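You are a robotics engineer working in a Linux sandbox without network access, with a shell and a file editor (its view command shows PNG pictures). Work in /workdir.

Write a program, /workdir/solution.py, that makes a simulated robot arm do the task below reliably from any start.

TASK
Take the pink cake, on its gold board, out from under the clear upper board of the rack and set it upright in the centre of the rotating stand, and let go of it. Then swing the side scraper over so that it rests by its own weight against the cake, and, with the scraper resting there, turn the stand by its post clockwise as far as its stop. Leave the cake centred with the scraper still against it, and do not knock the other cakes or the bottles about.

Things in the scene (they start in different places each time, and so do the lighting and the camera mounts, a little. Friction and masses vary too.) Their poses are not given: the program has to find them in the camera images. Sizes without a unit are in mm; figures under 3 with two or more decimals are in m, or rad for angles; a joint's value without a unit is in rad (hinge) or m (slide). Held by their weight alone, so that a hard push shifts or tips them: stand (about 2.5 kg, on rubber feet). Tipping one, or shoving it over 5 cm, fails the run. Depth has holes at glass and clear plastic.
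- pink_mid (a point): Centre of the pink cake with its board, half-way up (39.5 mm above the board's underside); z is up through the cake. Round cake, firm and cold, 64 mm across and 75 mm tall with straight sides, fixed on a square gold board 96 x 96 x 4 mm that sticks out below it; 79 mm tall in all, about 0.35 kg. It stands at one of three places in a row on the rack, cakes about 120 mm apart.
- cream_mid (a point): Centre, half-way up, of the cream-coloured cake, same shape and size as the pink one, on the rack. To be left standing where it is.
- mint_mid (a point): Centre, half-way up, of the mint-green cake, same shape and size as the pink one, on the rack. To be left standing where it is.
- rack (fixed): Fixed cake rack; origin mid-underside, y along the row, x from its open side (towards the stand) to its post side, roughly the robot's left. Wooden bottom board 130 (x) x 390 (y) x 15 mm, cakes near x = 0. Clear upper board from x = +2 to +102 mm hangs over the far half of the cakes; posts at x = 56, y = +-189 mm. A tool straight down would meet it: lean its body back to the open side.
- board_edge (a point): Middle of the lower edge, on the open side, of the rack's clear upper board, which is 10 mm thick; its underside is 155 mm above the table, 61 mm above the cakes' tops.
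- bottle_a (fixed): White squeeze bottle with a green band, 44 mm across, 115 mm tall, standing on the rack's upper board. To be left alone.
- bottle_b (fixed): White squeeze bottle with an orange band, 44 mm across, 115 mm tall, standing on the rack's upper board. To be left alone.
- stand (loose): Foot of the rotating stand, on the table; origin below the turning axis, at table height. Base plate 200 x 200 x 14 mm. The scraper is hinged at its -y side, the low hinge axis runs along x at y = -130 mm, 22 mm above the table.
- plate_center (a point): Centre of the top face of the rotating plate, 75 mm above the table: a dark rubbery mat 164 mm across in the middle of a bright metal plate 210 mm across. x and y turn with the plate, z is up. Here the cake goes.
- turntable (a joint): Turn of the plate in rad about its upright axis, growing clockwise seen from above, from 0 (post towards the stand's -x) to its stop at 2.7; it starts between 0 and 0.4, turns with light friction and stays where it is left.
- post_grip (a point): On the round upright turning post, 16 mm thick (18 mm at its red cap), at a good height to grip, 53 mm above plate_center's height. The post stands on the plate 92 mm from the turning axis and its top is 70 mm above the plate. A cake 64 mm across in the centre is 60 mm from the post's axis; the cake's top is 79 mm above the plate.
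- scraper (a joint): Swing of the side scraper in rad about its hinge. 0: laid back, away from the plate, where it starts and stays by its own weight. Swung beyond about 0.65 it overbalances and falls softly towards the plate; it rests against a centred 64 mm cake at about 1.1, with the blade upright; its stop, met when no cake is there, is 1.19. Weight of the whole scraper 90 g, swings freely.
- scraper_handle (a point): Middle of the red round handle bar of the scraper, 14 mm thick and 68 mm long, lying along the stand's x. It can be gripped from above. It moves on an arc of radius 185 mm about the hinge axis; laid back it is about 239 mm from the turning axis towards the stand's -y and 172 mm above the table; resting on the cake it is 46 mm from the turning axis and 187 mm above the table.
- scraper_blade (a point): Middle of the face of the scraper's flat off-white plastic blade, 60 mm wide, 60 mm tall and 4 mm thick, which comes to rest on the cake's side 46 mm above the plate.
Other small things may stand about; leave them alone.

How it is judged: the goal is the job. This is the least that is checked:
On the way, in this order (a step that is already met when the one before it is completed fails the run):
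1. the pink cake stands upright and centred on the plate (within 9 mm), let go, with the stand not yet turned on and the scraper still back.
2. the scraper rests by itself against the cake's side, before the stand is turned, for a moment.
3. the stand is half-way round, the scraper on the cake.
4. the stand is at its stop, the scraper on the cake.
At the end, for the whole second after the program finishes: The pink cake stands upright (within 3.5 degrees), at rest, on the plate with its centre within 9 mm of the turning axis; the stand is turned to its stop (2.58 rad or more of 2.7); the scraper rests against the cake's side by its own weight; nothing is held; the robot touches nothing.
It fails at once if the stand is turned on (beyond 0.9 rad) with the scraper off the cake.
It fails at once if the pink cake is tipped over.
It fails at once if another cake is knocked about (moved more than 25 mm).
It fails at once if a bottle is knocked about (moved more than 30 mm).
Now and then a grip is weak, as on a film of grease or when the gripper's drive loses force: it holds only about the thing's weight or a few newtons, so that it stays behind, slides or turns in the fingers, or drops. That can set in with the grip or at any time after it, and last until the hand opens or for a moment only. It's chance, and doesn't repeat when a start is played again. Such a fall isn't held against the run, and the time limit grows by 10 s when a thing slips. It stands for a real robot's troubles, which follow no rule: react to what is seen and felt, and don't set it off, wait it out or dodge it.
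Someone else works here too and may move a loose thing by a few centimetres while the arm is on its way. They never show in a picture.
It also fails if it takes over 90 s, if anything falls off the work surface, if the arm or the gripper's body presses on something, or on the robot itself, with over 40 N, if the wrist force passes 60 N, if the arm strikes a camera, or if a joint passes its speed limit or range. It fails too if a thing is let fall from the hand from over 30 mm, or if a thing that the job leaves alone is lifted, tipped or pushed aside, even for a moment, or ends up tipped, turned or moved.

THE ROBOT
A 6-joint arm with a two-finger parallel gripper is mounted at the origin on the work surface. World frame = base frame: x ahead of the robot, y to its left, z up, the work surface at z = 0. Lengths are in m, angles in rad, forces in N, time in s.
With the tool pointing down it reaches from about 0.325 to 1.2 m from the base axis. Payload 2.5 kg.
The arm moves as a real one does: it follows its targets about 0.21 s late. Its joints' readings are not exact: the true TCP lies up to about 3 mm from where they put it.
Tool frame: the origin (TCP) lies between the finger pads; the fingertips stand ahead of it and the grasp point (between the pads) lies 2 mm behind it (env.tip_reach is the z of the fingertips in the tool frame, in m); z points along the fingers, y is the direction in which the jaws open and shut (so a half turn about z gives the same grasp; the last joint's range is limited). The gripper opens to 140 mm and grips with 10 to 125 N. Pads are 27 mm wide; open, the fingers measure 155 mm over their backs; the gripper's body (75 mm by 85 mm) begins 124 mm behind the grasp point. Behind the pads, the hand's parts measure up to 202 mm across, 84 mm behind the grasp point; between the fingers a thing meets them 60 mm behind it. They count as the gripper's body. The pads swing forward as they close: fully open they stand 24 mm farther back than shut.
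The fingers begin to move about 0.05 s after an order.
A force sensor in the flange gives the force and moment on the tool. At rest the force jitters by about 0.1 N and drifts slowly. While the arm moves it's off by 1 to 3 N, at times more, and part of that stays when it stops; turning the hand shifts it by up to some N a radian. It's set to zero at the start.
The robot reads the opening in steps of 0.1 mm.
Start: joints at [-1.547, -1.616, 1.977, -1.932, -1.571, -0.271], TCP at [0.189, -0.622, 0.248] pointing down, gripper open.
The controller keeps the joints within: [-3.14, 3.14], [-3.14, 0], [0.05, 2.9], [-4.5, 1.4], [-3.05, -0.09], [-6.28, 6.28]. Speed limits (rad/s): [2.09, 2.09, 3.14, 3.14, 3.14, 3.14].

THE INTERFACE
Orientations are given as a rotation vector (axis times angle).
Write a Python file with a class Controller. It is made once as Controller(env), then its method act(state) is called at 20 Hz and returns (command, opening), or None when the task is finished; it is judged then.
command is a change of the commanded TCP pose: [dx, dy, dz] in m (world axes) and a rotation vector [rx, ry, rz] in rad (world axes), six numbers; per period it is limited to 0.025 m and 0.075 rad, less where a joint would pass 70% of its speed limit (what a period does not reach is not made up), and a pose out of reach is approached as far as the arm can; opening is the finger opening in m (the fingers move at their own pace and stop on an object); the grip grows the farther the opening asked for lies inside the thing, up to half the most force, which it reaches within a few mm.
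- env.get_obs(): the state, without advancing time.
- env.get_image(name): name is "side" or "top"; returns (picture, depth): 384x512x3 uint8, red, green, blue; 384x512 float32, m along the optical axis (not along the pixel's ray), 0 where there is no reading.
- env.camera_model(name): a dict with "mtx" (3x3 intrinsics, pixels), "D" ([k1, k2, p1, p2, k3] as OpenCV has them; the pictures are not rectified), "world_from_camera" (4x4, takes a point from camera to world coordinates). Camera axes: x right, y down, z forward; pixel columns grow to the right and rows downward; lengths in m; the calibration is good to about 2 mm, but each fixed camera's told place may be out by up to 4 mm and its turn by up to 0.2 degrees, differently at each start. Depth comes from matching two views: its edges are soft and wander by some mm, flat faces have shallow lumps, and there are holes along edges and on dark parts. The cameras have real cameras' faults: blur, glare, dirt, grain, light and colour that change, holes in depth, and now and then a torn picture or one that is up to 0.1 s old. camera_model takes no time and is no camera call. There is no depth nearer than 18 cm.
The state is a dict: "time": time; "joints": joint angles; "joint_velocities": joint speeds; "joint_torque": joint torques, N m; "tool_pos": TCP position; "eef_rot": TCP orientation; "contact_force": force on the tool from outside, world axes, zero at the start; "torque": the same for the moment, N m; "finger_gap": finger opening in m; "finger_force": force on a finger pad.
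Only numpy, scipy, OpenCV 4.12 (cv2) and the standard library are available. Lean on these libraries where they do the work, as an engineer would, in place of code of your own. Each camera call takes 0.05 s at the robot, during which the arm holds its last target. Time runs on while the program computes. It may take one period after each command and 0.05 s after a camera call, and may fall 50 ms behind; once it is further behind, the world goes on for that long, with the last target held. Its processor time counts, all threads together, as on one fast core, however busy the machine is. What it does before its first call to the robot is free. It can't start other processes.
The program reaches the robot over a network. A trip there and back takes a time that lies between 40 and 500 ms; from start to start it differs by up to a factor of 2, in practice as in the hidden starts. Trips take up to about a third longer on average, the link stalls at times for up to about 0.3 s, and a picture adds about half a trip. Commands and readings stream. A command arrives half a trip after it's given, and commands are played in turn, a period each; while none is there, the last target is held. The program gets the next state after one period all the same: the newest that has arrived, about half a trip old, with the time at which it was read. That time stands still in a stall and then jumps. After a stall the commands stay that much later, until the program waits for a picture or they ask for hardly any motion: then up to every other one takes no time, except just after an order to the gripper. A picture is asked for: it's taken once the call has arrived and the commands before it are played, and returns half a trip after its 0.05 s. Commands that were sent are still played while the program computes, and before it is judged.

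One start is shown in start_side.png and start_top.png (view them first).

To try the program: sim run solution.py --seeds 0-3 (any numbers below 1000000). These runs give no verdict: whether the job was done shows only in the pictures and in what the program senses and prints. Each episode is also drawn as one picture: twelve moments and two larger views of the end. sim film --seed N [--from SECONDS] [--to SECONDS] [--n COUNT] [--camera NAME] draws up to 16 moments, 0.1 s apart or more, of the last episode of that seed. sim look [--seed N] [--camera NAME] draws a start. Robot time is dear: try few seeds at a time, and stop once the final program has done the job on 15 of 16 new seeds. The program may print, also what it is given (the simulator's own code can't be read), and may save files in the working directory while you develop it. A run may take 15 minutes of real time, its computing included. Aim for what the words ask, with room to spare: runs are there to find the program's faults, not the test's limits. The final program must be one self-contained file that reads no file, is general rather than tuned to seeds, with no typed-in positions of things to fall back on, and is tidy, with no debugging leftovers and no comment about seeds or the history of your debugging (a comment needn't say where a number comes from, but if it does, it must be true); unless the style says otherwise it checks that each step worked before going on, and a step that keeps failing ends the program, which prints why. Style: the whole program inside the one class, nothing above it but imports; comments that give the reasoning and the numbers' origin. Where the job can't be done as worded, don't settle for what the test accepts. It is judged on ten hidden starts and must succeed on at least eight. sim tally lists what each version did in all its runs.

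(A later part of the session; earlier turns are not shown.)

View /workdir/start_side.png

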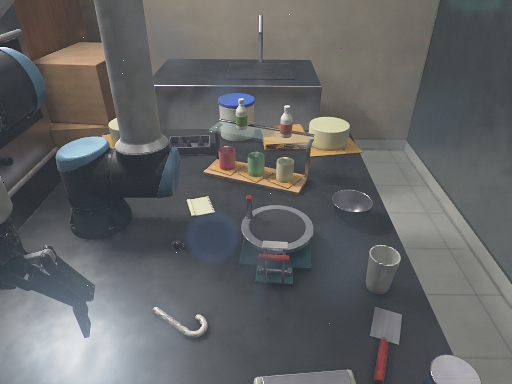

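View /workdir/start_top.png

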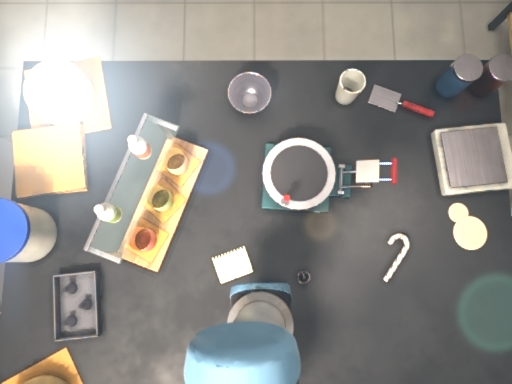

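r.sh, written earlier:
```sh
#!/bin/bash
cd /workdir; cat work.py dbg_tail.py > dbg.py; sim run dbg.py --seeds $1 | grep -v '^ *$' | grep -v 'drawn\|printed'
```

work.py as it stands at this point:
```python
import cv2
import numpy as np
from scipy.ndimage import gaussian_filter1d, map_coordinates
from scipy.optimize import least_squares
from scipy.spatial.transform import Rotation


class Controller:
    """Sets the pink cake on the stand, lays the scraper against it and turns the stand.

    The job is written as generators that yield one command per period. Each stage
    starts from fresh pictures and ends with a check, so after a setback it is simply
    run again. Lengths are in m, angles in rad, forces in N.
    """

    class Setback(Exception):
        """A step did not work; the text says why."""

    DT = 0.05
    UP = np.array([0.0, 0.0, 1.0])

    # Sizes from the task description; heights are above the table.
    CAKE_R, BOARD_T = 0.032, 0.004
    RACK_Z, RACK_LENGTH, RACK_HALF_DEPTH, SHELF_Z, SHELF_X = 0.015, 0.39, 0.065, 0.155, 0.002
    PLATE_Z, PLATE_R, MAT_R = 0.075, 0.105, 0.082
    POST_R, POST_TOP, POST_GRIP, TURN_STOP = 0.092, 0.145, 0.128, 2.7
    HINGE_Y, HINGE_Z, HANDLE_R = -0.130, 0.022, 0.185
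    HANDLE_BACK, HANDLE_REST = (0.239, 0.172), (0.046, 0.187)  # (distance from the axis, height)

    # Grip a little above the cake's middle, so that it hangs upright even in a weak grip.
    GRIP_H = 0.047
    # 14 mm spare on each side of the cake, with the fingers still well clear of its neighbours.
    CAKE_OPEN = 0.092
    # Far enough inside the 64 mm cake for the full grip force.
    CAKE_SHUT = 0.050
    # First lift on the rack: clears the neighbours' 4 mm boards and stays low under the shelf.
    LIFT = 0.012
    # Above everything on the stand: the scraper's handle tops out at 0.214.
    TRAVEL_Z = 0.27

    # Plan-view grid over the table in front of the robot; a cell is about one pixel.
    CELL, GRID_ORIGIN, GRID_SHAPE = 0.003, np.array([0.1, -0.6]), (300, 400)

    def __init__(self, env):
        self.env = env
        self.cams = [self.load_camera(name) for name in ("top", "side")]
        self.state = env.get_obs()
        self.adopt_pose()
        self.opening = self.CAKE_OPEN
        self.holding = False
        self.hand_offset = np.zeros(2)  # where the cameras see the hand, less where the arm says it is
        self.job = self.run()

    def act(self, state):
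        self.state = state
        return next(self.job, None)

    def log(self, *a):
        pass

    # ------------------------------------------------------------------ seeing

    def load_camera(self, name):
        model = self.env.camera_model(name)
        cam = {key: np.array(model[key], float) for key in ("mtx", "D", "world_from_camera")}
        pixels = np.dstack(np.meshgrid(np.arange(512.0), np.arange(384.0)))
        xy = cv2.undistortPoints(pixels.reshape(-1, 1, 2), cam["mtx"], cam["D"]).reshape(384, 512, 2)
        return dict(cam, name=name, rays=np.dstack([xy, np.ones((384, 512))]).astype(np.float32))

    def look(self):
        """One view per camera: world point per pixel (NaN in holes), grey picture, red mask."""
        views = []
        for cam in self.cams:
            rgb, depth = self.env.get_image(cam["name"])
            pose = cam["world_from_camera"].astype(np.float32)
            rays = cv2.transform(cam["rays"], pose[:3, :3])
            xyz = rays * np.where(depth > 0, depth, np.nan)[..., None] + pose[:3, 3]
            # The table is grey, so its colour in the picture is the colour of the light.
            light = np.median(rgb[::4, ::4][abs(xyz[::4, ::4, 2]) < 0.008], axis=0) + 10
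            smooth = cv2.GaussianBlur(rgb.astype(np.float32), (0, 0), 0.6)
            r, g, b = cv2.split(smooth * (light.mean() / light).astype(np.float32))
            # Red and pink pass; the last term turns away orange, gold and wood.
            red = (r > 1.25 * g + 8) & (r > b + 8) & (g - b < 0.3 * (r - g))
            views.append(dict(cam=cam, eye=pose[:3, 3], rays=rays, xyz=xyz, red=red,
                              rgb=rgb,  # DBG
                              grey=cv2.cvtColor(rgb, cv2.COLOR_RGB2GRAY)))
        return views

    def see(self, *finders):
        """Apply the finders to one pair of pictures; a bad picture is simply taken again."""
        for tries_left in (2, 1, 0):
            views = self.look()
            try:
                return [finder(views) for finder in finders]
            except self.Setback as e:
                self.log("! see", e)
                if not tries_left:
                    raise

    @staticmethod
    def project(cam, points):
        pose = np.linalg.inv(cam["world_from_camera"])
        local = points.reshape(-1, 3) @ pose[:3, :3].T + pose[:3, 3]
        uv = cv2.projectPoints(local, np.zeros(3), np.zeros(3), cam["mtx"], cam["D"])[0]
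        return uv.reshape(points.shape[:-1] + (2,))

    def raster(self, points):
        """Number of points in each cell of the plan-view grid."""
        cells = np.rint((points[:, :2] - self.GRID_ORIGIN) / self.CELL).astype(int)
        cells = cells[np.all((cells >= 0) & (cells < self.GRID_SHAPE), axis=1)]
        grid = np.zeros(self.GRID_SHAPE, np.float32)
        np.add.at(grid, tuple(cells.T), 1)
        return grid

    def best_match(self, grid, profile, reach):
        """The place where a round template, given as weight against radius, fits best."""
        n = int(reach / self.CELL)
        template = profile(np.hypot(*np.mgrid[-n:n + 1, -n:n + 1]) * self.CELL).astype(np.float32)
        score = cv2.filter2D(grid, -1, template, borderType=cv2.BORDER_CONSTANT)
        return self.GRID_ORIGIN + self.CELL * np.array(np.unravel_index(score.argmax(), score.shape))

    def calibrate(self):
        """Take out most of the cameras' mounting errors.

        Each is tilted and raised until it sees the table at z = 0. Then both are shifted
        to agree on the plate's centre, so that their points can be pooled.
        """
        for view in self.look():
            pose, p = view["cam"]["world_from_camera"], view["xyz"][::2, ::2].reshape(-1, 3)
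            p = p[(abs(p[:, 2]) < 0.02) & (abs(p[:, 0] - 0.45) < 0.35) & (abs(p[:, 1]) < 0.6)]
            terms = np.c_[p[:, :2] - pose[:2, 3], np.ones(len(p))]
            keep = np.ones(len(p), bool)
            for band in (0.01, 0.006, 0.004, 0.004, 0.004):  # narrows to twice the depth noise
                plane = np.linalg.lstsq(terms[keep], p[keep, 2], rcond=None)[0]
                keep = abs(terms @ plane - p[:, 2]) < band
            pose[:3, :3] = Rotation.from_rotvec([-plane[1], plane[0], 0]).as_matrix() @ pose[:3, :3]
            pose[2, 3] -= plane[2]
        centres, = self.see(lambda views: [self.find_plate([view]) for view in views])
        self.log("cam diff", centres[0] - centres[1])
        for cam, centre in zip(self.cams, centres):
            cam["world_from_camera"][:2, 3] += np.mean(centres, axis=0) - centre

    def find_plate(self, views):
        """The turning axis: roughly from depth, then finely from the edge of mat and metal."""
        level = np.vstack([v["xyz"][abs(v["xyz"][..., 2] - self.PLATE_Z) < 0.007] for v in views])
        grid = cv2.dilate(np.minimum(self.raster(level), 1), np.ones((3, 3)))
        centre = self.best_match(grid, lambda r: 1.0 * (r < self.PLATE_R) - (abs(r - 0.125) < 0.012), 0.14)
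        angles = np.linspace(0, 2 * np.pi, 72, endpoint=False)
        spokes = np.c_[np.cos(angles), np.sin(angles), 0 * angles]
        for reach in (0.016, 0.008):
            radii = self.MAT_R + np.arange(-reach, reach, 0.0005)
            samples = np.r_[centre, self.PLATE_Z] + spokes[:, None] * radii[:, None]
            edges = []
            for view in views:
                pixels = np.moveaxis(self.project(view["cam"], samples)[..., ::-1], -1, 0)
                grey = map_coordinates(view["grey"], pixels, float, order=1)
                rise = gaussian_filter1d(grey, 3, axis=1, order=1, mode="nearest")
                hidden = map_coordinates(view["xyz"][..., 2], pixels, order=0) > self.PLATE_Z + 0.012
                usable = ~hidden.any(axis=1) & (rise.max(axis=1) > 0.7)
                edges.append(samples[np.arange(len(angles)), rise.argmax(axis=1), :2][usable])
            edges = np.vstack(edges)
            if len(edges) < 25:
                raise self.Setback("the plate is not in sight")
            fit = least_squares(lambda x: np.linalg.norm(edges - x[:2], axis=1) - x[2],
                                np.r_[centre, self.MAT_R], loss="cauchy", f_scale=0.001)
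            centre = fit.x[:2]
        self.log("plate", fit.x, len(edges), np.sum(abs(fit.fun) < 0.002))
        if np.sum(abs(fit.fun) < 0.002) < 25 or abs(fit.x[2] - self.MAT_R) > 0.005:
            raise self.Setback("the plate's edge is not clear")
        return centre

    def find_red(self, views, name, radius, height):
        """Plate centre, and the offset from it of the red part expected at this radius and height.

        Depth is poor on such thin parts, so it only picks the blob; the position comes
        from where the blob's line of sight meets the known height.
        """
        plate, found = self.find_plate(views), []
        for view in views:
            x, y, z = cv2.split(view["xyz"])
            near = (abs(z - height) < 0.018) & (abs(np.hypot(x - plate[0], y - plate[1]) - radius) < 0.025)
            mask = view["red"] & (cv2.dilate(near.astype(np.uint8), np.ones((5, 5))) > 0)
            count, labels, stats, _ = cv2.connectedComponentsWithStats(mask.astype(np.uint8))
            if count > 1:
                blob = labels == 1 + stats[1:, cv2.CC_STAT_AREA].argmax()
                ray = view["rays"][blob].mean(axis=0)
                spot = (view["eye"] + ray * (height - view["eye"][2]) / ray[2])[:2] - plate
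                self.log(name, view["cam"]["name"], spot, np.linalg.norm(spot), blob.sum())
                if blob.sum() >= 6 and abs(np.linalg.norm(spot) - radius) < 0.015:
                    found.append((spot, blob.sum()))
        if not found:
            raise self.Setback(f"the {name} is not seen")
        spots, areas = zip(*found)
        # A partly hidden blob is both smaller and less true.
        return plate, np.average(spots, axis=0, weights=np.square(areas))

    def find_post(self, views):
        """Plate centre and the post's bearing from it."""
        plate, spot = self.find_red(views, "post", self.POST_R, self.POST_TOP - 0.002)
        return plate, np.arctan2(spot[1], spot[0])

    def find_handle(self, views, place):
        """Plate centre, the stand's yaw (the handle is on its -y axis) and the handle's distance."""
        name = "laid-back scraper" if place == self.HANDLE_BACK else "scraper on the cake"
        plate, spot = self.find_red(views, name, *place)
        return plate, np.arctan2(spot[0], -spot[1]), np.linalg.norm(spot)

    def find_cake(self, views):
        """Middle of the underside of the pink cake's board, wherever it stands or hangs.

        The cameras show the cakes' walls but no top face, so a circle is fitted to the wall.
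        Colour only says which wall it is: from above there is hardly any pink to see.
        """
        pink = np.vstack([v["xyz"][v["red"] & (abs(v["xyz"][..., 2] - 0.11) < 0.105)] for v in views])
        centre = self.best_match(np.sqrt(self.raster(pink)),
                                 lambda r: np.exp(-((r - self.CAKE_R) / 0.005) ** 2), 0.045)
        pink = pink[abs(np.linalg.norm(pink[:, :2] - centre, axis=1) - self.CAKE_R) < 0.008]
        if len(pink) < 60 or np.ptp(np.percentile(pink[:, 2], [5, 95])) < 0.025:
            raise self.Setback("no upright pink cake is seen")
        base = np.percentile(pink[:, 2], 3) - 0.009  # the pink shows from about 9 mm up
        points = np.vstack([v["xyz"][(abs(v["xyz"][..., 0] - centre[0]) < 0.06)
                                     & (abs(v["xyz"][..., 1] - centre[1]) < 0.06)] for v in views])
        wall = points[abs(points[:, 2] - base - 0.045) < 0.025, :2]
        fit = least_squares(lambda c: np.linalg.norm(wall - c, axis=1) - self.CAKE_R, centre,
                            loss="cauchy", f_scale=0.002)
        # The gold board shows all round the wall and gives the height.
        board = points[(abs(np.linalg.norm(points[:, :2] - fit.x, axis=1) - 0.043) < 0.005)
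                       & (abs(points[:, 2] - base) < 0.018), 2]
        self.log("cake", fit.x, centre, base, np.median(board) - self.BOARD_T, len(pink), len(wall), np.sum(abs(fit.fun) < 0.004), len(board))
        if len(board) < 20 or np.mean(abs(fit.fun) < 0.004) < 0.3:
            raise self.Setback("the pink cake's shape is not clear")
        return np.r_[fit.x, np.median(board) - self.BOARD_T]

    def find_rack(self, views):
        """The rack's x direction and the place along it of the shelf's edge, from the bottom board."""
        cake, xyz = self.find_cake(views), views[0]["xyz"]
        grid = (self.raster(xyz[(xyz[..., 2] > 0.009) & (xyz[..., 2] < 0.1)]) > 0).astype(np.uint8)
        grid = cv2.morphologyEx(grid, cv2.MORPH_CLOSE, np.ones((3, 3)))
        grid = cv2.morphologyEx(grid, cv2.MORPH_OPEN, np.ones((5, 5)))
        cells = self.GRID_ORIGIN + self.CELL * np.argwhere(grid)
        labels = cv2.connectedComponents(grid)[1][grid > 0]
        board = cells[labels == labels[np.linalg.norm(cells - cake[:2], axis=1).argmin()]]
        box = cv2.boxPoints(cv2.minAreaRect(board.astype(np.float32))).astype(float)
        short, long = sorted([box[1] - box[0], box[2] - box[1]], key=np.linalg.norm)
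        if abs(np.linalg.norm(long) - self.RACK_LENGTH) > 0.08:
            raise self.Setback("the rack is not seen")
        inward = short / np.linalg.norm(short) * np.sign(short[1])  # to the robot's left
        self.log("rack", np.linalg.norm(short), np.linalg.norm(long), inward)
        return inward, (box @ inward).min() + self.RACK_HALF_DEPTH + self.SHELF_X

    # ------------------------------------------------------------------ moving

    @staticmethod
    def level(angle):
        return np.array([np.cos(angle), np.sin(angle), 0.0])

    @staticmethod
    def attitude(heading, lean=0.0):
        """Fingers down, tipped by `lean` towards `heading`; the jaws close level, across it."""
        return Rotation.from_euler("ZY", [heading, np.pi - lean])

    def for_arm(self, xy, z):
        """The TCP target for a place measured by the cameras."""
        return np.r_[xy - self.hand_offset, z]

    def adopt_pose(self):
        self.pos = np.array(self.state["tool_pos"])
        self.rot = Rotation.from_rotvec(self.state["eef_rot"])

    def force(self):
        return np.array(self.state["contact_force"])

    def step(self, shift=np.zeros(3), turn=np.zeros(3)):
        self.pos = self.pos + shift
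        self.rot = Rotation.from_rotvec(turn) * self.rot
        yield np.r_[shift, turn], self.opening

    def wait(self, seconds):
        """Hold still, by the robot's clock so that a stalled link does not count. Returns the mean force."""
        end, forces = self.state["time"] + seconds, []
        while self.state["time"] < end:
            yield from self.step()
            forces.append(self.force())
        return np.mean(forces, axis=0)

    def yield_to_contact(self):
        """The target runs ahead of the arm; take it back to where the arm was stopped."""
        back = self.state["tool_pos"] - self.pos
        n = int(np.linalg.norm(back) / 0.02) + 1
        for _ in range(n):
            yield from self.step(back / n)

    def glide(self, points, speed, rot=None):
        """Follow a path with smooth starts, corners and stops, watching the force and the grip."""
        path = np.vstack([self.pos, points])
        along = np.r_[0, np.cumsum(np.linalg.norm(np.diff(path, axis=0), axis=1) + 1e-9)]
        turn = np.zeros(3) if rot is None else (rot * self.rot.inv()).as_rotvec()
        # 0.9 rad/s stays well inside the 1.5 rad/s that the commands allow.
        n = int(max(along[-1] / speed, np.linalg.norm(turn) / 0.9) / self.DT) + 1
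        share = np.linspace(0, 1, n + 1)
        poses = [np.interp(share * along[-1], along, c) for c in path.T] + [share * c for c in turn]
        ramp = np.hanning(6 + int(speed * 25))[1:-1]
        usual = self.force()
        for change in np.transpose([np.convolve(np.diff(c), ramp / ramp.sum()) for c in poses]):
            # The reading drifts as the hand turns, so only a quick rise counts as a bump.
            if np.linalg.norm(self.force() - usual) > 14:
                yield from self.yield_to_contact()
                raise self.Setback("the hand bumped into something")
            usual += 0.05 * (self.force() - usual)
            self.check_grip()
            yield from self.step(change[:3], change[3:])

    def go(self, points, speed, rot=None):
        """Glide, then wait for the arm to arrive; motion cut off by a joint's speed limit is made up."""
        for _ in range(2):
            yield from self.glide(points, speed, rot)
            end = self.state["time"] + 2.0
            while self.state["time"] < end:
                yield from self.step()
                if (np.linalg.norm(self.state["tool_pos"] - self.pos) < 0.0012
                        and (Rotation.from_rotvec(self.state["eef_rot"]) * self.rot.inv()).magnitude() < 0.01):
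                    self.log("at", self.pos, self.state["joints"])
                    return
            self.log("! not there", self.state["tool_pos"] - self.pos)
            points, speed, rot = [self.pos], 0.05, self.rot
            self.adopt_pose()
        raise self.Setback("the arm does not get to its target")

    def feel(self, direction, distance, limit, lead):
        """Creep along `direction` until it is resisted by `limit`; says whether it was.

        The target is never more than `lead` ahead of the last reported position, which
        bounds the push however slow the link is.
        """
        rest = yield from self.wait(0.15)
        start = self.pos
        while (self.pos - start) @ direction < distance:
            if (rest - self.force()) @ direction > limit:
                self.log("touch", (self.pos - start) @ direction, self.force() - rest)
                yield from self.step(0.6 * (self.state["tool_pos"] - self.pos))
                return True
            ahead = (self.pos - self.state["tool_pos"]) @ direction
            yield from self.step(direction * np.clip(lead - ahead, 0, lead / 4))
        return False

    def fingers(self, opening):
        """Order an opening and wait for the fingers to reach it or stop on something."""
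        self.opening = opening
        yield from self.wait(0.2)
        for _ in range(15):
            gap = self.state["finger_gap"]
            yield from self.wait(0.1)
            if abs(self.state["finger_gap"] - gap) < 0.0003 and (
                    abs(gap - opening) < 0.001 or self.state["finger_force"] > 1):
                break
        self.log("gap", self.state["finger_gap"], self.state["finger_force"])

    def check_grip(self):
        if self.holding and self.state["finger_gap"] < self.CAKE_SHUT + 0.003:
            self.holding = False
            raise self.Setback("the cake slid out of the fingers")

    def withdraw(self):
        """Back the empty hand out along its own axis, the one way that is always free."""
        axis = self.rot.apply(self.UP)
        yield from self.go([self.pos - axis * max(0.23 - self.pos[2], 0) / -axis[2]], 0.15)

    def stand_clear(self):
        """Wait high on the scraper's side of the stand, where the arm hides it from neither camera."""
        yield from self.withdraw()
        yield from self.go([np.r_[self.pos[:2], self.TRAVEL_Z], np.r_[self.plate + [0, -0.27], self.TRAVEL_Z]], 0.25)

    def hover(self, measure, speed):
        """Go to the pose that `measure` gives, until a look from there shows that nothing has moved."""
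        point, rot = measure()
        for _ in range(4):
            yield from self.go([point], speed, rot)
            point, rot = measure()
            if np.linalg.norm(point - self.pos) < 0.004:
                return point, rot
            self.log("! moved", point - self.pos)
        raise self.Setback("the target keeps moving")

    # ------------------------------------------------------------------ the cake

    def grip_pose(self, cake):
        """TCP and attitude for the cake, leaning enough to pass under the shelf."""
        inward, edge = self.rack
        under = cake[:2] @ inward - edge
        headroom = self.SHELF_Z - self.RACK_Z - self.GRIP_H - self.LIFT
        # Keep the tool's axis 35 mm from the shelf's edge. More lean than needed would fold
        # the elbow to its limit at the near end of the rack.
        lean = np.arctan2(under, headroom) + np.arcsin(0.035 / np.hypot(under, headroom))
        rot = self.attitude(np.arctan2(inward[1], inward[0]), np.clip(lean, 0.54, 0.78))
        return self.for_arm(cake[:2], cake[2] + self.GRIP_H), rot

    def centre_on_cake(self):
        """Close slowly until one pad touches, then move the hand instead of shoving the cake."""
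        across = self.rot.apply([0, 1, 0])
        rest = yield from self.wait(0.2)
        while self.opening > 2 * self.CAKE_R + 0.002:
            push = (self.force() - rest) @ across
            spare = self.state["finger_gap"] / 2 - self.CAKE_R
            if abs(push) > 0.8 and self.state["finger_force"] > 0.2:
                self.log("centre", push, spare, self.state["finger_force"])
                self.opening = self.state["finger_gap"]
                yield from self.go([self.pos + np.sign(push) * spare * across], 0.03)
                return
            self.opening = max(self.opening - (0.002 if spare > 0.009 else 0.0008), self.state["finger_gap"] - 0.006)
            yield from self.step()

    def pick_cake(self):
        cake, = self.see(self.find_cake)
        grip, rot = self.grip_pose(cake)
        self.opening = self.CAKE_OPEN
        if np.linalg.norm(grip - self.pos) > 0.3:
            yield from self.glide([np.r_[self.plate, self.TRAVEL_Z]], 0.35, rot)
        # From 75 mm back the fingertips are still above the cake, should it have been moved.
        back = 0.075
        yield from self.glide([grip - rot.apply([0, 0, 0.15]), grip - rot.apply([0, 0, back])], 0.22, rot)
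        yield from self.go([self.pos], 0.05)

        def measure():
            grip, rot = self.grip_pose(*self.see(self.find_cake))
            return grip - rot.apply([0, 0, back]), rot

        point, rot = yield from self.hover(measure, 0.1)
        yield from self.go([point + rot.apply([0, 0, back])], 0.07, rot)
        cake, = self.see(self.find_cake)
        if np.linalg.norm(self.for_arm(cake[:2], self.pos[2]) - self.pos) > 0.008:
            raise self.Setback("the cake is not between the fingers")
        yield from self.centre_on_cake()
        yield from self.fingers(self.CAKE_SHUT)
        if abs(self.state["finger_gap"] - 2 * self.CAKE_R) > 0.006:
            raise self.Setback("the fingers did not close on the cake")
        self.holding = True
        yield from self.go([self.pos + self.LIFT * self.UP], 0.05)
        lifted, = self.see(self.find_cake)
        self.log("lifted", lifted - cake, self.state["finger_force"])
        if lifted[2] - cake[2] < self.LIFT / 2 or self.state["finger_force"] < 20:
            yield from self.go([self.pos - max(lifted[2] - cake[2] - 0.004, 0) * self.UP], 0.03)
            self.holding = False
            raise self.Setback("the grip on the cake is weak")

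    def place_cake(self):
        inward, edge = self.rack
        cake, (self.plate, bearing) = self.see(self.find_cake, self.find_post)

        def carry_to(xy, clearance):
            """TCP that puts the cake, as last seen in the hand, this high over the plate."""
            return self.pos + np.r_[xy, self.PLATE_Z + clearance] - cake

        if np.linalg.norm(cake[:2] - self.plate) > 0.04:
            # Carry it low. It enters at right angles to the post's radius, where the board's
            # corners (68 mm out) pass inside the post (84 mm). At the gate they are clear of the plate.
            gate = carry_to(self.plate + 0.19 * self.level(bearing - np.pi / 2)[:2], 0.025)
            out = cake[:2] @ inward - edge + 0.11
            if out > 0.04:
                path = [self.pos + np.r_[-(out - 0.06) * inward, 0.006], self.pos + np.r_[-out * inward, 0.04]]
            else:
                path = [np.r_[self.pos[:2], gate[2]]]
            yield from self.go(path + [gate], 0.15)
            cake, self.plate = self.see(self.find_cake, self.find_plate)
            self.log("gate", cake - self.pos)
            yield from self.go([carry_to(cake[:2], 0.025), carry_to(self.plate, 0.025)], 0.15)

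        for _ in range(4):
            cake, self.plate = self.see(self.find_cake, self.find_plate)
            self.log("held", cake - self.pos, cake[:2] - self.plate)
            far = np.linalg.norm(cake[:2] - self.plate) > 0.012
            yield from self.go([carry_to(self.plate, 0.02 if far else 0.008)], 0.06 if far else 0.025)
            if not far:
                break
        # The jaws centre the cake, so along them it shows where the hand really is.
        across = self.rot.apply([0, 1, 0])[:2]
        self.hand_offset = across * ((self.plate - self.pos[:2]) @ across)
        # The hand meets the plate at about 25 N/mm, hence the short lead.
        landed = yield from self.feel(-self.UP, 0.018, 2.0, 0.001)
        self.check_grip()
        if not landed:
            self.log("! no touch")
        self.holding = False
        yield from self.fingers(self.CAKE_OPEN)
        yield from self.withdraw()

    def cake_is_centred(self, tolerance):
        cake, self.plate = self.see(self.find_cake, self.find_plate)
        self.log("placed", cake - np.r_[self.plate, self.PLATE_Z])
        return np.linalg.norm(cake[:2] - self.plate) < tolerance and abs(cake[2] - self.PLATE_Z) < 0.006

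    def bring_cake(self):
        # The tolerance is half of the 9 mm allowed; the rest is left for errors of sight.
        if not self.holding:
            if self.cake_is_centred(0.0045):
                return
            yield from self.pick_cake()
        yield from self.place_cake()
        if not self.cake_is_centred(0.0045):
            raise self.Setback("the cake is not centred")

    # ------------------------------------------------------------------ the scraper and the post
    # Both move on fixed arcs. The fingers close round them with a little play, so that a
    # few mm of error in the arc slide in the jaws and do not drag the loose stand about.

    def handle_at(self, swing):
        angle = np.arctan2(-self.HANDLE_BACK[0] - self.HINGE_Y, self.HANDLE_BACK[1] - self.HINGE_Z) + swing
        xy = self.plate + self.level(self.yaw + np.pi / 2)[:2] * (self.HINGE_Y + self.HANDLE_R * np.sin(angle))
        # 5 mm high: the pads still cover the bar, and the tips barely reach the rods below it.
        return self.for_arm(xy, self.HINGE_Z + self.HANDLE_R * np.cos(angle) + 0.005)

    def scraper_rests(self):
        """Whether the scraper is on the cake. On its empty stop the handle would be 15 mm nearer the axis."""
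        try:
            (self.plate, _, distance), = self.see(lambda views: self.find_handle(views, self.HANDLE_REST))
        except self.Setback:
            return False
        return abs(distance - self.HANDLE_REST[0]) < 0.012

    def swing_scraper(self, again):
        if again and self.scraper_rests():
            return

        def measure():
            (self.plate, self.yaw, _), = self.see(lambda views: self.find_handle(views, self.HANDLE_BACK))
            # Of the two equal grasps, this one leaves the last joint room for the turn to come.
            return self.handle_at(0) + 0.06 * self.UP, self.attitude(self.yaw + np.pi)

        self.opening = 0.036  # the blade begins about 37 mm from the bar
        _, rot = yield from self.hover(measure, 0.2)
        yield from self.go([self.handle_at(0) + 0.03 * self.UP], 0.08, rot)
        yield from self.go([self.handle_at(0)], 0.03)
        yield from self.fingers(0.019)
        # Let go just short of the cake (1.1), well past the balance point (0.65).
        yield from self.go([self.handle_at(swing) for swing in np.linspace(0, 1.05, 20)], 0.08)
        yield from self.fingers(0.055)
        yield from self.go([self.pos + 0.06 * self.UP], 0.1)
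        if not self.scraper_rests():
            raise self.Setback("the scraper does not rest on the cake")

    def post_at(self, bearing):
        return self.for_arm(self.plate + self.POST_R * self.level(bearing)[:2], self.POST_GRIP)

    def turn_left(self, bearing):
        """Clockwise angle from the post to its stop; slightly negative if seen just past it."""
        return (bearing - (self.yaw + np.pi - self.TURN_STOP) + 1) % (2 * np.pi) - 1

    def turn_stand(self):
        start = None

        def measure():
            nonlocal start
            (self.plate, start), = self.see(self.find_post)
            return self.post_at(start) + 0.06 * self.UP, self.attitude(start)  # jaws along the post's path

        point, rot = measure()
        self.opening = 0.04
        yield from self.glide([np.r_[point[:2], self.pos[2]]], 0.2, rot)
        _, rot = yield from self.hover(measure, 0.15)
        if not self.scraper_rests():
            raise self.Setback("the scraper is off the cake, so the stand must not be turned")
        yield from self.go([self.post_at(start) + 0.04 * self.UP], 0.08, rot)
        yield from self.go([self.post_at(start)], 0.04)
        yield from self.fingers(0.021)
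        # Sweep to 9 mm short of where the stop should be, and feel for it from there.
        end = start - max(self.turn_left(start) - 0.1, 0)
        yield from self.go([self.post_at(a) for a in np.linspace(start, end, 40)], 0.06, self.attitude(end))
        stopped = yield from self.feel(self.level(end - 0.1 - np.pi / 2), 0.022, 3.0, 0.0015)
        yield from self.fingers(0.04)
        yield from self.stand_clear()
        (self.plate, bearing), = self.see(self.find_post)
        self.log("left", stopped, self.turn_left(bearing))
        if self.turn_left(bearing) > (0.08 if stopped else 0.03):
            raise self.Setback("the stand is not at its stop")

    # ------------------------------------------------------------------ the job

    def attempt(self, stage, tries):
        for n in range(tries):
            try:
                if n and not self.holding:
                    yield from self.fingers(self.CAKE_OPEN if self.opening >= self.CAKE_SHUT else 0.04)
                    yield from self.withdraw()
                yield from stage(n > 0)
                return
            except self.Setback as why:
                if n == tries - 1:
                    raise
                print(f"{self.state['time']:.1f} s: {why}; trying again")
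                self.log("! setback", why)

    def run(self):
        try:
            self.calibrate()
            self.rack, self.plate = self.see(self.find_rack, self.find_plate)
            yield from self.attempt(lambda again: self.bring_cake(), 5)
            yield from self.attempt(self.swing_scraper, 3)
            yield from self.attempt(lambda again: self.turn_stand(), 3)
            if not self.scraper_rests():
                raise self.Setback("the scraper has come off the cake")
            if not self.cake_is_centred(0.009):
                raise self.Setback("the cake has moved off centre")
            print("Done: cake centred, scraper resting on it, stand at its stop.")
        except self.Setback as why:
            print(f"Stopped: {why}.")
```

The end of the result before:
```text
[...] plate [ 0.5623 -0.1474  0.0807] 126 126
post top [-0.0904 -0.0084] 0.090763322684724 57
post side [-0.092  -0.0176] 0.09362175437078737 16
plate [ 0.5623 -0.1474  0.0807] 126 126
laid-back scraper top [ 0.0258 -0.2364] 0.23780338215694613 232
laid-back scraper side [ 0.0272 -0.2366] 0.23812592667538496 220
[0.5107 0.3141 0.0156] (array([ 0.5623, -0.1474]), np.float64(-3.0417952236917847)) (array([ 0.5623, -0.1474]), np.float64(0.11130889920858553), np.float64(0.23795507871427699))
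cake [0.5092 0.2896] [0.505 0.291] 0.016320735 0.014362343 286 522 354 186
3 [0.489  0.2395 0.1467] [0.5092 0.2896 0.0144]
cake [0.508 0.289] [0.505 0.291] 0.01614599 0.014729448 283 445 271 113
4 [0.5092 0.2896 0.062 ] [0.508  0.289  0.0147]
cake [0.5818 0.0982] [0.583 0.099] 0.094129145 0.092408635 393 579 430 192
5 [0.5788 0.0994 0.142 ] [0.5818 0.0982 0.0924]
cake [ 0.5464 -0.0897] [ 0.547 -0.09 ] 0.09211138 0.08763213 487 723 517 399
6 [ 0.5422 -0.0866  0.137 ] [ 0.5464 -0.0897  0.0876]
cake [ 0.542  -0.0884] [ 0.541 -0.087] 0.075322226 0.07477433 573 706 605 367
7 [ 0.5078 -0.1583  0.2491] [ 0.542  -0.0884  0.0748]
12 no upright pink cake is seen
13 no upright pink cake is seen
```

```bash
cd /workdir; python3 - <<'E'
s=open('work.py').read()
a=s.index("    def find_cake(self, views):");b=s.index("    def find_rack")
s=s[:a]+'''    def find_cake(self, views):
        """Middle of the underside of the pink cake's board, wherever it stands or hangs.

        Colour only says which cake it is: from above there is hardly any pink to see.
        """
        pink = np.vstack([v["xyz"][v["red"] & (abs(v["xyz"][..., 2] - 0.11) < 0.105)] for v in views])
        centre = self.best_match(np.sqrt(self.raster(pink)),
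                                 lambda r: np.exp(-((r - self.CAKE_R) / 0.005) ** 2), 0.045)
        pink = pink[abs(np.linalg.norm(pink[:, :2] - centre, axis=1) - self.CAKE_R) < 0.008]
        self.log("pink", len(pink))
        if len(pink) < 60 or np.ptp(np.percentile(pink[:, 2], [5, 95])) < 0.025:
            raise self.Setback("no upright pink cake is seen")
        # The pink shows from about 9 mm above the board's underside.
        return self.fit_cake(views, centre, np.percentile(pink[:, 2], 3) - 0.009)

    def fit_cake(self, views, centre, base):
        """Refine a rough place by depth. The cameras show no top face, so a circle is fitted to the wall."""
        points = np.vstack([v["xyz"][(abs(v["xyz"][..., 0] - centre[0]) < 0.06)
                                     & (abs(v["xyz"][..., 1] - centre[1]) < 0.06)] for v in views])
        wall = points[abs(points[:, 2] - base - 0.045) < 0.025, :2]
        if len(wall) < 60:
            raise self.Setback("the pink cake is hidden")
        fit = least_squares(lambda c: np.linalg.norm(wall - c, axis=1) - self.CAKE_R, centre,
                            loss="cauchy", f_scale=0.002)
        # The gold board shows all round the wall and gives the height.
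        board = points[(abs(np.linalg.norm(points[:, :2] - fit.x, axis=1) - 0.043) < 0.005)
                       & (abs(points[:, 2] - base) < 0.018), 2]
        self.log("cake", fit.x, centre, base, np.median(board) - self.BOARD_T, len(wall), np.sum(abs(fit.fun) < 0.004), len(board))
        if len(board) < 20 or np.mean(abs(fit.fun) < 0.004) < 0.3:
            raise self.Setback("the pink cake's shape is not clear")
        return np.r_[fit.x, np.median(board) - self.BOARD_T]

'''+s[b:]
s=s.replace('''    def cake_is_centred(self, tolerance):
        cake, self.plate = self.see(self.find_cake, self.find_plate)
''','''    def cake_is_centred(self, finder, tolerance):
        cake, self.plate = self.see(finder, self.find_plate)
''').replace("self.cake_is_centred(0.0045)","self.cake_is_centred(self.find_cake, 0.0045)").replace('''            if not self.cake_is_centred(0.009):''','''            # The blade now hides the pink, so the cake is looked for by its shape alone.
            if not self.cake_is_centred(lambda views: self.fit_cake(views, self.plate, self.PLATE_Z), 0.009):''')
s=s.replace('''            (self.plate, self.yaw, _), = self.see(lambda views: self.find_handle(views, self.HANDLE_BACK))
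''','''            (self.plate, self.yaw, _), (_, bearing) = self.see(
                lambda views: self.find_handle(views, self.HANDLE_BACK), self.find_post)
            self.post_on_stand = bearing - self.yaw
''').replace("def turn_stand(self):","def turn_stand(self, again):").replace('''        _, rot = yield from self.hover(measure, 0.15)
''','''        _, rot = yield from self.hover(measure, 0.15)
        if not self.turning:
            # Until it is first pushed, the post shows whether the whole stand has been twisted.
            self.yaw = start - self.post_on_stand
''').replace('''        yield from self.fingers(0.021)
''','''        self.turning = True
        yield from self.fingers(0.021)
''').replace("def turn_stand(self, again):","def turn_stand(self):").replace("        self.holding = False\n        self.hand_offset","        self.holding = self.turning = False\n        self.hand_offset")
s=s.replace("def attempt(self, stage, tries):","def attempt(self, stage, tries, opening):").replace("self.fingers(self.CAKE_OPEN if self.opening >= self.CAKE_SHUT else 0.04)","self.fingers(opening)").replace("self.bring_cake(), 5)","self.bring_cake(), 5, self.CAKE_OPEN)").replace("self.swing_scraper, 3)","self.swing_scraper, 3, 0.04)").replace("self.turn_stand(), 3)","self.turn_stand(), 3, 0.04)")
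open('work.py','w').write(s)
E
./r.sh 1-4
```

```text
seed 1: ran (53.87 s)
  peaks (forces smoothed over 0.04 s; joint_speed as a share of its limit): {'wrist_N': 10.16, 'joint_speed': 0.27}
    tag r298067
    Done: cake centred, scraper resting on it, stand at its stop.
seed 2: stopped at 77.19 s: the program stopped with an error, or used up its computing time (77.19 s)
  peaks (forces smoothed over 0.04 s; joint_speed as a share of its limit): {'wrist_N': 18.37, 'joint_speed': 0.27}; upsets: ['stand was moved 19 mm at 15.8 s']
    Traceback (most recent call last):
      File "/workdir/dbg.py", line 646, in act
        pickle.dump(s.shots, open('runs/%s.pkl' % s.tag, 'wb'))
        ~~~~~~~~~~~^^^^^^^^^^^^^^^^^^^^^^^^^^^^^^^^^^^^^^^^^^^^
    OSError: [Errno 27] File too large
    tag r307580
    51.2 s: the stand is not at its stop; trying again
    64.1 s: the stand is not at its stop; trying again
    Stopped: the stand is not at its stop.
seed 3: ran (54.72 s, 0.06 s of it while the program computed)
  peaks (forces smoothed over 0.04 s; joint_speed as a share of its limit): {'wrist_N': 8.61, 'joint_speed': 0.27}; upsets: ['stand was moved 25 mm at 3.2 s']
    tag r321894
    Done: cake centred, scraper resting on it, stand at its stop.
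seed 4: stopped at 64.08 s: the program stopped with an error, or used up its computing time (64.08 s, 0.05 s of it while the program computed)
  peaks (forces smoothed over 0.04 s; joint_speed as a share of its limit): {'wrist_N': 9.06, 'joint_speed': 0.27}
    Traceback (most recent call last):
      File "/workdir/dbg.py", line 646, in act
        pickle.dump(s.shots, open('runs/%s.pkl' % s.tag, 'wb'))
        ~~~~~~~~~~~^^^^^^^^^^^^^^^^^^^^^^^^^^^^^^^^^^^^^^^^^^^^
    OSError: [Errno 27] File too large
    tag r300205
    22.9 s: the cake is not centred; trying again
    Done: cake centred, scraper resting on it, stand at its stop.
4 run
```

```bash
cd /workdir; ls -la runs; echo; awk '$1>11' runs/r307580.log | grep -v "LOOK\| pink" | cut -c1-150; echo; awk '$1<36' runs/r300205.log | grep -v "LOOK\| pink\|plate"| cut -c1-150; grep -h "centre \|placed\|left\|touch\|lifted\|gate\|held" runs/r298067.log runs/r321894.log; ls pics
```

```text
total 314856
drwxr-xr-x 2 agent agent     4096 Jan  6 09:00 .
drwxr-xr-x 5 agent agent     4096 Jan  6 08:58 ..
-rw-r--r-- 1 agent agent     5335 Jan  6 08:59 r298067.log
-rw-r--r-- 1 agent agent   163280 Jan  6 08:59 r298067.npy
-rw-r--r-- 1 agent agent 63330201 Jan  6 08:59 r298067.pkl
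-rw-r--r-- 1 agent agent     7342 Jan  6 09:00 r300205.log
-rw-r--r-- 1 agent agent   199888 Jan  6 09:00 r300205.npy
-rw-r--r-- 1 agent agent 67108864 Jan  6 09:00 r300205.pkl
-rw-r--r-- 1 agent agent     8602 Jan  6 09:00 r307580.log
-rw-r--r-- 1 agent agent   240192 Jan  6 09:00 r307580.npy
-rw-r--r-- 1 agent agent 67108864 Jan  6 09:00 r307580.pkl
-rw-r--r-- 1 agent agent     3988 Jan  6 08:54 r313988.log
-rw-r--r-- 1 agent agent   133712 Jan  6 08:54 r313988.npy
-rw-r--r-- 1 agent agent 60568970 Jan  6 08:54 r313988.pkl
-rw-r--r-- 1 agent agent     5184 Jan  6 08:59 r321894.log
-rw-r--r-- 1 agent agent   166096 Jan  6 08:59 r321894.npy
-rw-r--r-- 1 agent agent 63330201 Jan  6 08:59 r321894.pkl

11.42 at [0.4862 0.2916 0.0742] [-0.1156 -1.6974  2.5704 -2.5807 -1.0473  1.8409]
11.42 cake [0.4881 0.29  ] [0.484 0.288] 0.0180 0.0247 368 253 114
11.42 lifted [ 0.0002 -0.0008  0.0083] 63.3205
11.42 cake [0.4878 0.2906] [0.484 0.288] 0.0170 0.0224 361 260 127
11.42 plate [ 0.5685 -0.1277  0.0814] 131 123
11.42 post top [-0.0903  0.0156] 0.0916 61
11.42 post side [-0.092   0.0113] 0.0927 29
14.78 at [0.5976 0.0608 0.1518] [-0.5165 -1.6772  2.299  -2.0922 -1.0395  1.376 ]
14.78 cake [0.6001 0.0588] [0.601 0.06 ] 0.1013 0.1030 602 465 211
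14.78 plate [ 0.5683 -0.1277  0.0811] 69 66
14.78 gate [ 0.0025 -0.002  -0.0488]
16.98 at [ 0.5658 -0.1257  0.1488] [-0.8248 -1.625   2.216  -1.8934 -1.0965  1.0298]
16.98 cake [ 0.5673 -0.129 ] [ 0.568 -0.129] 0.0965 0.0996 772 582 376
16.98 plate [ 0.5851 -0.1365  0.0813] 87 85
16.98 held [ 0.0015 -0.0033 -0.0492] [-0.0178  0.0075]
18.12 at [ 0.5836 -0.1332  0.1442] [-0.8127 -1.5867  2.1903 -1.9117 -1.0933  1.0427]
18.12 cake [ 0.585  -0.1365] [ 0.583 -0.135] 0.0920 0.0938 792 601 450
18.12 plate [ 0.5851 -0.1365  0.0814] 90 89
18.12 held [ 0.0014 -0.0033 -0.0505] [-0.0001  0.    ]
19.18 at [ 0.5837 -0.1332  0.1335] [-0.8121 -1.5738  2.199  -1.9336 -1.0932  1.0434]
22.28 touch 0.0112 [-1.1304 -0.1018  5.454 ]
22.78 gap 0.0920 0.0000
24.33 at [ 0.5616 -0.1935  0.23  ] [-0.9075 -1.6433  2.0618 -1.682  -1.1197  0.941 ]
24.33 cake [ 0.5862 -0.1369] [ 0.586 -0.135] 0.0717 0.0746 828 673 376
24.33 plate [ 0.5851 -0.1366  0.0814] 113 111
24.33 placed [ 0.0011 -0.0003 -0.0004]
24.33 plate [ 0.5851 -0.1366  0.0815] 115 109
24.33 laid-back scraper side [-0.0298 -0.2365] 0.2384 174
24.33 plate [ 0.5851 -0.1366  0.0815] 115 109
24.33 post top [-0.0896  0.0161] 0.0910 63
24.33 post side [-0.0918  0.011 ] 0.0924 22
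27.68 at [ 0.553  -0.3726  0.2367] [-0.8566 -1.5797  1.9632 -1.9523 -1.5703 -0.7252]
27.68 plate [ 0.5851 -0.1366  0.0815] 113 108
27.68 laid-back scraper side [-0.0297 -0.2364] 0.2383 172
27.68 plate [ 0.5851 -0.1366  0.0815] 113 108
27.68 post top [-0.0901  0.0163] 0.0915 62
27.68 post side [-0.0014 -0.0814] 0.0814 27
28.88 at [ 0.553  -0.3726  0.2067] [-0.8569 -1.5594  1.9988 -2.01   -1.5708 -0.7318]
30.33 at [ 0.553  -0.3726  0.1767] [-0.8569 -1.535   2.0325 -2.0682 -1.5708 -0.7318]
30.78 gap 0.0190 0.0000
33.83 at [ 0.576  -0.1896  0.1958] [-0.6103 -1.6543  2.112  -2.0285 -1.5708 -0.4853]
34.33 gap 0.0550 0.0000
35.58 at [ 0.576  -0.1896  0.2558] [-0.609  -1.697   2.0382 -1.9123 -1.5708 -0.4839]
35.58 plate [ 0.5851 -0.1365  0.0814] 97 95
35.58 scraper on the cake side [-0.0044 -0.0437] 0.0440 170
35.58 plate [ 0.5851 -0.1366  0.0815] 99 95
35.58 post top [-0.0899  0.0164] 0.0914 65
35.58 post side [-0.0917  0.011 ] 0.0924 22
37.05 plate [ 0.5852 -0.1364  0.0812] 82 80
37.05 post side [-0.0918  0.0109] 0.0924 22
38.60 at [ 0.4915 -0.1248  0.188 ] [-0.5988 -1.838   2.2715 -2.004  -1.5708 -0.4801]
38.60 plate [ 0.5852 -0.1364  0.0813] 85 83
38.60 post side [-0.0916  0.0116] 0.0923 24
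38.60 plate [ 0.5852 -0.1364  0.0813] 86 84
38.60 scraper on the cake side [-0.0042 -0.0448] 0.0450 177
39.92 at [ 0.4916 -0.124   0.168 ] [-0.5976 -1.8192  2.2973 -2.0487 -1.5708 -0.4721]
41.42 at [ 0.4916 -0.124   0.128 ] [-0.5975 -1.7747  2.3458 -2.1418 -1.5708 -0.4716]
41.83 gap 0.0210 0.0000
46.67 at [ 0.6708 -0.1084  0.128 ] [-0.4184 -1.4677  2.0612 -2.1641 -1.5708  2.4148]
47.12 touch 0.0014 [-1.4021  4.2342  1.9173]
47.58 gap 0.0400 0.0000
48.92 at [ 0.6708 -0.109   0.23  ] [-0.4199 -1.5533  1.9519 -1.9697 -1.5708  2.4215]
51.17 at [ 0.5852 -0.4064  0.27  ] [-0.8529 -1.5239  1.8444 -1.8913 -1.5708  1.9887]
51.17 plate [ 0.5853 -0.1366  0.0816] 91 88
51.17 post top [0.0864 0.03  ] 0.0914 63
51.17 post side [0.089  0.0213] 0.0915 8
51.17 left True 0.1321
51.17 ! setback the stand is not at its stop
51.61 gap 0.0400 0.0000
52.01 at [ 0.5852 -0.4064  0.27  ] [-0.8538 -1.5235  1.844  -1.8913 -1.5708  1.9877]
52.01 plate [ 0.5853 -0.1367  0.0816] 88 87
52.01 post top [0.088  0.0298] 0.0929 66
52.01 post side [0.089  0.0214] 0.0915 8
54.27 plate [ 0.5851 -0.1364  0.0814] 102 101
54.27 post top [-0.0261 -0.0581] 0.0637 11
54.27 post side [0.0121 0.0377] 0.0396 14
54.27 ! see the post is not seen
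54.27 plate [ 0.5852 -0.1366  0.0815] 109 105
54.27 post side [-0.0184  0.0368] 0.0412 13
54.27 ! see the post is not seen
54.27 plate [ 0.5852 -0.1365  0.0815] 107 103
54.27 post side [0.0866 0.0213] 0.0892 13
56.22 at [ 0.6722 -0.1137  0.188 ] [-0.4256 -1.5198  1.9943 -2.0451 -1.5708  2.4741]
56.22 plate [ 0.5852 -0.1364  0.0814] 94 92
56.22 post side [0.0864 0.0209] 0.0889 12
56.22 plate [ 0.5851 -0.1365  0.0814] 95 94
56.22 scraper on the cake top [-0.0309 -0.0381] 0.0490 25
56.22 scraper on the cake side [-0.0054 -0.0448] 0.0451 186
57.52 at [ 0.6722 -0.114   0.168 ] [-0.4261 -1.5028  2.0154 -2.0832 -1.5708  2.4782]
59.02 at [ 0.6722 -0.114   0.128 ] [-0.4261 -1.4642  2.0555 -2.1619 -1.5708  2.4785]
59.48 gap 0.0212 4.8848
59.77 at [ 0.6722 -0.114   0.128 ] [-0.4256 -1.4638  2.056  -2.1634 -1.5695  2.4785]
60.17 touch 0.0010 [-0.731   2.9667  0.947 ]
60.58 gap 0.0400 0.0000
61.92 at [ 0.6725 -0.1141  0.23  ] [-0.4261 -1.5493  1.9473 -1.9689 -1.5708  2.4785]
64.12 at [ 0.5851 -0.4065  0.27  ] [-0.8524 -1.5241  1.8447 -1.8913 -1.5708  2.0523]
64.12 plate [ 0.5862 -0.1393  0.0814] 99 95
64.12 post top [0.0878 0.0287] 0.0924 62
64.12 post side [0.0858 0.019 ] 0.0879 15
64.12 left True 0.1106
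64.12 ! setback the stand is not at its stop
64.56 gap 0.0400 0.0000
64.96 at [ 0.5851 -0.4065  0.27  ] [-0.8539 -1.5236  1.8441 -1.8913 -1.5708  2.0506]
64.96 plate [ 0.5862 -0.1393  0.0814] 97 93
64.96 post top [0.0882 0.0276] 0.0924 70
64.96 post side [0.0858 0.0189] 0.0878 15
67.17 plate [ 0.5859 -0.1393  0.0812] 107 105
67.17 post side [-0.0155  0.038 ] 0.0411 12
67.17 ! see the post is not seen
67.17 plate [ 0.5858 -0.1394  0.0812] 110 107
67.17 post side [0.0869 0.0192] 0.0890 12
68.88 at [ 0.6734 -0.1188  0.188 ] [-0.4318 -1.5164  1.9909 -2.045  -1.5708  2.4918]
68.88 plate [ 0.5858 -0.1393  0.0812] 97 94
68.88 post side [0.087  0.0191] 0.0890 12
68.88 plate [ 0.5858 -0.1393  0.0812] 96 93
68.88 scraper on the cake top [-0.0262 -0.0393] 0.0472 74
68.88 scraper on the cake side [-0.0052 -0.0439] 0.0442 181
70.22 at [ 0.6734 -0.1188  0.168 ] [-0.4319 -1.4994  2.0122 -2.0834 -1.5708  2.4938]
71.72 at [ 0.6734 -0.1188  0.128 ] [-0.4319 -1.4615  2.0517 -2.1609 -1.5708  2.4939]
72.12 gap 0.0212 4.8446
72.42 at [ 0.6734 -0.1188  0.128 ] [-0.4314 -1.4607  2.0525 -2.1629 -1.5695  2.4939]
72.88 touch 0.0010 [-0.6857  2.9789  1.409 ]
73.33 gap 0.0400 0.0000
74.67 at [ 0.6736 -0.1189  0.23  ] [-0.4319 -1.5459  1.9443 -1.9695 -1.5708  2.4939]
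76.88 at [ 0.5858 -0.4093  0.27  ] [-0.8543 -1.5205  1.8409 -1.8911 -1.5708  2.0716]
76.88 plate [ 0.5872 -0.1424  0.0815] 90 89
76.88 post top [0.0884 0.027 ] 0.0924 64
76.88 post side [0.0858 0.018 ] 0.0877 16
76.88 left True 0.0915

0.03 cam diff [0.0008 0.0059]
0.03 cake [0.6351 0.2574] [0.634 0.258] 0.0168 0.0143 554 408 270
0.03 rack 0.1177 0.3932 [0.3424 0.9395]
0.03 cake [0.6342 0.2572] [0.634 0.258] 0.0160 0.0148 552 443 260
0.03 placed [ 0.0905  0.3851 -0.0602]
0.03 cake [0.6349 0.257 ] [0.634 0.258] 0.0162 0.0141 533 401 259
6.27 at [0.6217 0.2208 0.1254] [-0.2169 -1.5823  2.3172 -2.3845 -1.036   1.725 ]
6.27 cake [0.6343 0.2568] [0.634 0.258] 0.0168 0.0141 532 397 166
6.84 at [0.6211 0.2206 0.1254] [-0.2165 -1.5815  2.318  -2.3867 -1.036   1.7257]
6.84 cake [0.6348 0.2576] [0.634 0.258] 0.0158 0.0145 487 353 163
8.66 at [0.6348 0.2576 0.0615] [-0.1463 -1.4406  2.3382 -2.5886 -1.043   1.8066]
8.66 cake [0.635  0.2588] [0.634 0.258] 0.0159 0.0148 508 330 99
10.39 gap 0.0616 62.5740
11.09 at [0.6348 0.2576 0.0735] [-0.1454 -1.4582  2.3312 -2.5641 -1.0434  1.8076]
11.09 cake [0.6358 0.2572] [0.634 0.258] 0.0274 0.0245 398 291 158
11.09 lifted [ 0.0007 -0.0016  0.0097] 63.2676
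11.09 cake [0.6363 0.2573] [0.637 0.258] 0.0258 0.0237 398 274 142
11.09 post top [-0.0873  0.0122] 0.0882 38
11.09 post side [-0.0902  0.0121] 0.0910 38
13.68 at [0.5671 0.0611 0.1498] [-0.5454 -1.7335  2.3457 -2.0665 -1.0424  1.3436]
13.68 cake [0.5681 0.0617] [0.568 0.063] 0.1035 0.1015 559 408 224
13.68 gate [ 0.001   0.0006 -0.0484]
15.87 at [ 0.543  -0.1277  0.1484] [-0.8587 -1.6595  2.2444 -1.8711 -1.1054  0.9939]
15.87 cake [ 0.5426 -0.1266] [ 0.547 -0.126] 0.0676 0.0719 1387 433 131
15.87 held [-0.0004  0.0011 -0.0764] [-0.0012  0.0031]
16.95 at [ 0.5442 -0.1308  0.1594] [-0.8616 -1.6661  2.2285 -1.847  -1.1063  0.9907]
21.25 ! no touch
21.60 gap 0.0920 0.0000
22.90 at [ 0.526  -0.1808  0.23  ] [-0.9436 -1.7088  2.1167 -1.6552 -1.1306  0.9038]
22.90 cake [ 0.5446 -0.1344] [ 0.544 -0.135] 0.0757 0.0752 763 653 383
22.90 placed [ 0.0004 -0.006   0.0002]
22.90 ! setback the cake is not centred
23.32 gap 0.0920 0.0000
23.73 at [ 0.526  -0.1808  0.23  ] [-0.9446 -1.7094  2.1151 -1.6523 -1.131   0.9027]
23.73 cake [ 0.5445 -0.1341] [ 0.544 -0.135] 0.0776 0.0745 792 671 387
23.73 placed [ 0.0006 -0.0055 -0.0005]
23.73 cake [ 0.5445 -0.1347] [ 0.544 -0.135] 0.0784 0.0757 763 656 381
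25.38 at [ 0.532  -0.1711  0.187 ] [-0.9263 -1.6748  2.1691 -1.7487 -1.1252  0.9218]
25.38 cake [ 0.5447 -0.134 ] [ 0.544 -0.135] 0.0755 0.0750 732 622 357
25.95 at [ 0.5322 -0.1705  0.1863] [-0.9251 -1.6741  2.1711 -1.7524 -1.1248  0.9232]
25.95 cake [ 0.5444 -0.1344] [ 0.544 -0.135] 0.0768 0.0753 774 641 365
27.78 at [ 0.5451 -0.1347  0.1223] [-0.8659 -1.6186  2.2604 -1.9245 -1.1073  0.9861]
27.78 cake [ 0.5446 -0.1339] [ 0.544 -0.132] 0.0770 0.0752 880 568 304
29.12 centre 3.8133 0.0021 1.4255
29.47 at [ 0.5432 -0.134   0.1223] [-0.8662 -1.6198  2.2629 -1.9259 -1.1073  0.9857]
29.77 gap 0.0616 62.2691
30.47 at [ 0.5432 -0.134   0.1343] [-0.8671 -1.6354  2.2533 -1.9    -1.1078  0.9848]
30.47 cake [ 0.5454 -0.1332] [ 0.547 -0.132] 0.0860 0.0857 699 504 380
30.47 lifted [0.0008 0.0007 0.0105] 63.2524
30.47 cake [ 0.5449 -0.1339] [ 0.544 -0.135] 0.0885 0.0860 701 499 397
30.47 post top [-0.0885  0.0151] 0.0898 43
30.47 post side [-0.0913  0.014 ] 0.0924 37
30.47 cake [ 0.545  -0.1332] [ 0.544 -0.132] 0.0871 0.0857 698 509 392
30.47 held [ 0.0018  0.0008 -0.0485] [ 0.0011 -0.0037]
31.65 at [ 0.5421 -0.1303  0.1315] [-0.8649 -1.6377  2.2585 -1.9037 -1.1072  0.9871]
34.00 touch 0.0096 [-1.0076  0.7421  5.7087]
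34.45 gap 0.0920 0.0000
35.95 at [ 0.5199 -0.1908  0.23  ] [-0.9633 -1.7069  2.1127 -1.6443 -1.137   0.8831]
35.95 cake [ 0.544  -0.1308] [ 0.544 -0.129] 0.0767 0.0752 774 650 390
35.95 placed [-0.0003 -0.0024  0.0002]
35.95 laid-back scraper side [-0.0092 -0.2356] 0.2358 217
35.95 post top [-0.0882  0.0131] 0.0892 35
35.95 post side [-0.0906  0.0125] 0.0914 45
0.00 placed [ 0.0736  0.4492 -0.061 ]
10.29 centre 1.0009 0.0021 0.6430
11.69 lifted [-0.0008  0.0007  0.0105] 63.3161
14.79 gate [ 0.0011  0.0005 -0.049 ]
17.02 held [ 0.0005 -0.0001 -0.049 ] [-0.0005 -0.0001]
20.79 touch 0.0094 [-1.0522 -0.4932  5.65  ]
22.83 placed [ 0.0007 -0.0017 -0.0002]
47.66 touch 0.0129 [-1.1432  4.2376  2.392 ]
51.71 left True 0.0049
51.71 placed [-0.0012  0.0003  0.0006]
0.00 placed [-0.1876  0.4408 -0.0593]
11.65 lifted [ 0.0022 -0.0001  0.0068] 63.3114
15.79 gate [ 0.0015 -0.0022 -0.0485]
18.04 held [ 0.0028 -0.002  -0.0494] [0.0017 0.0006]
21.82 touch 0.0097 [-0.188   0.2747  2.1331]
23.82 placed [ 0.     -0.0012 -0.0004]
48.57 touch 0.0149 [-0.1491  3.9598  1.3389]
52.52 left True -0.0138
52.52 placed [ 0.0022 -0.0002 -0.0004]
film_11_1.png
film_11_2.png
film_11_3.png
film_11_4.png
film_7_0.png
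```

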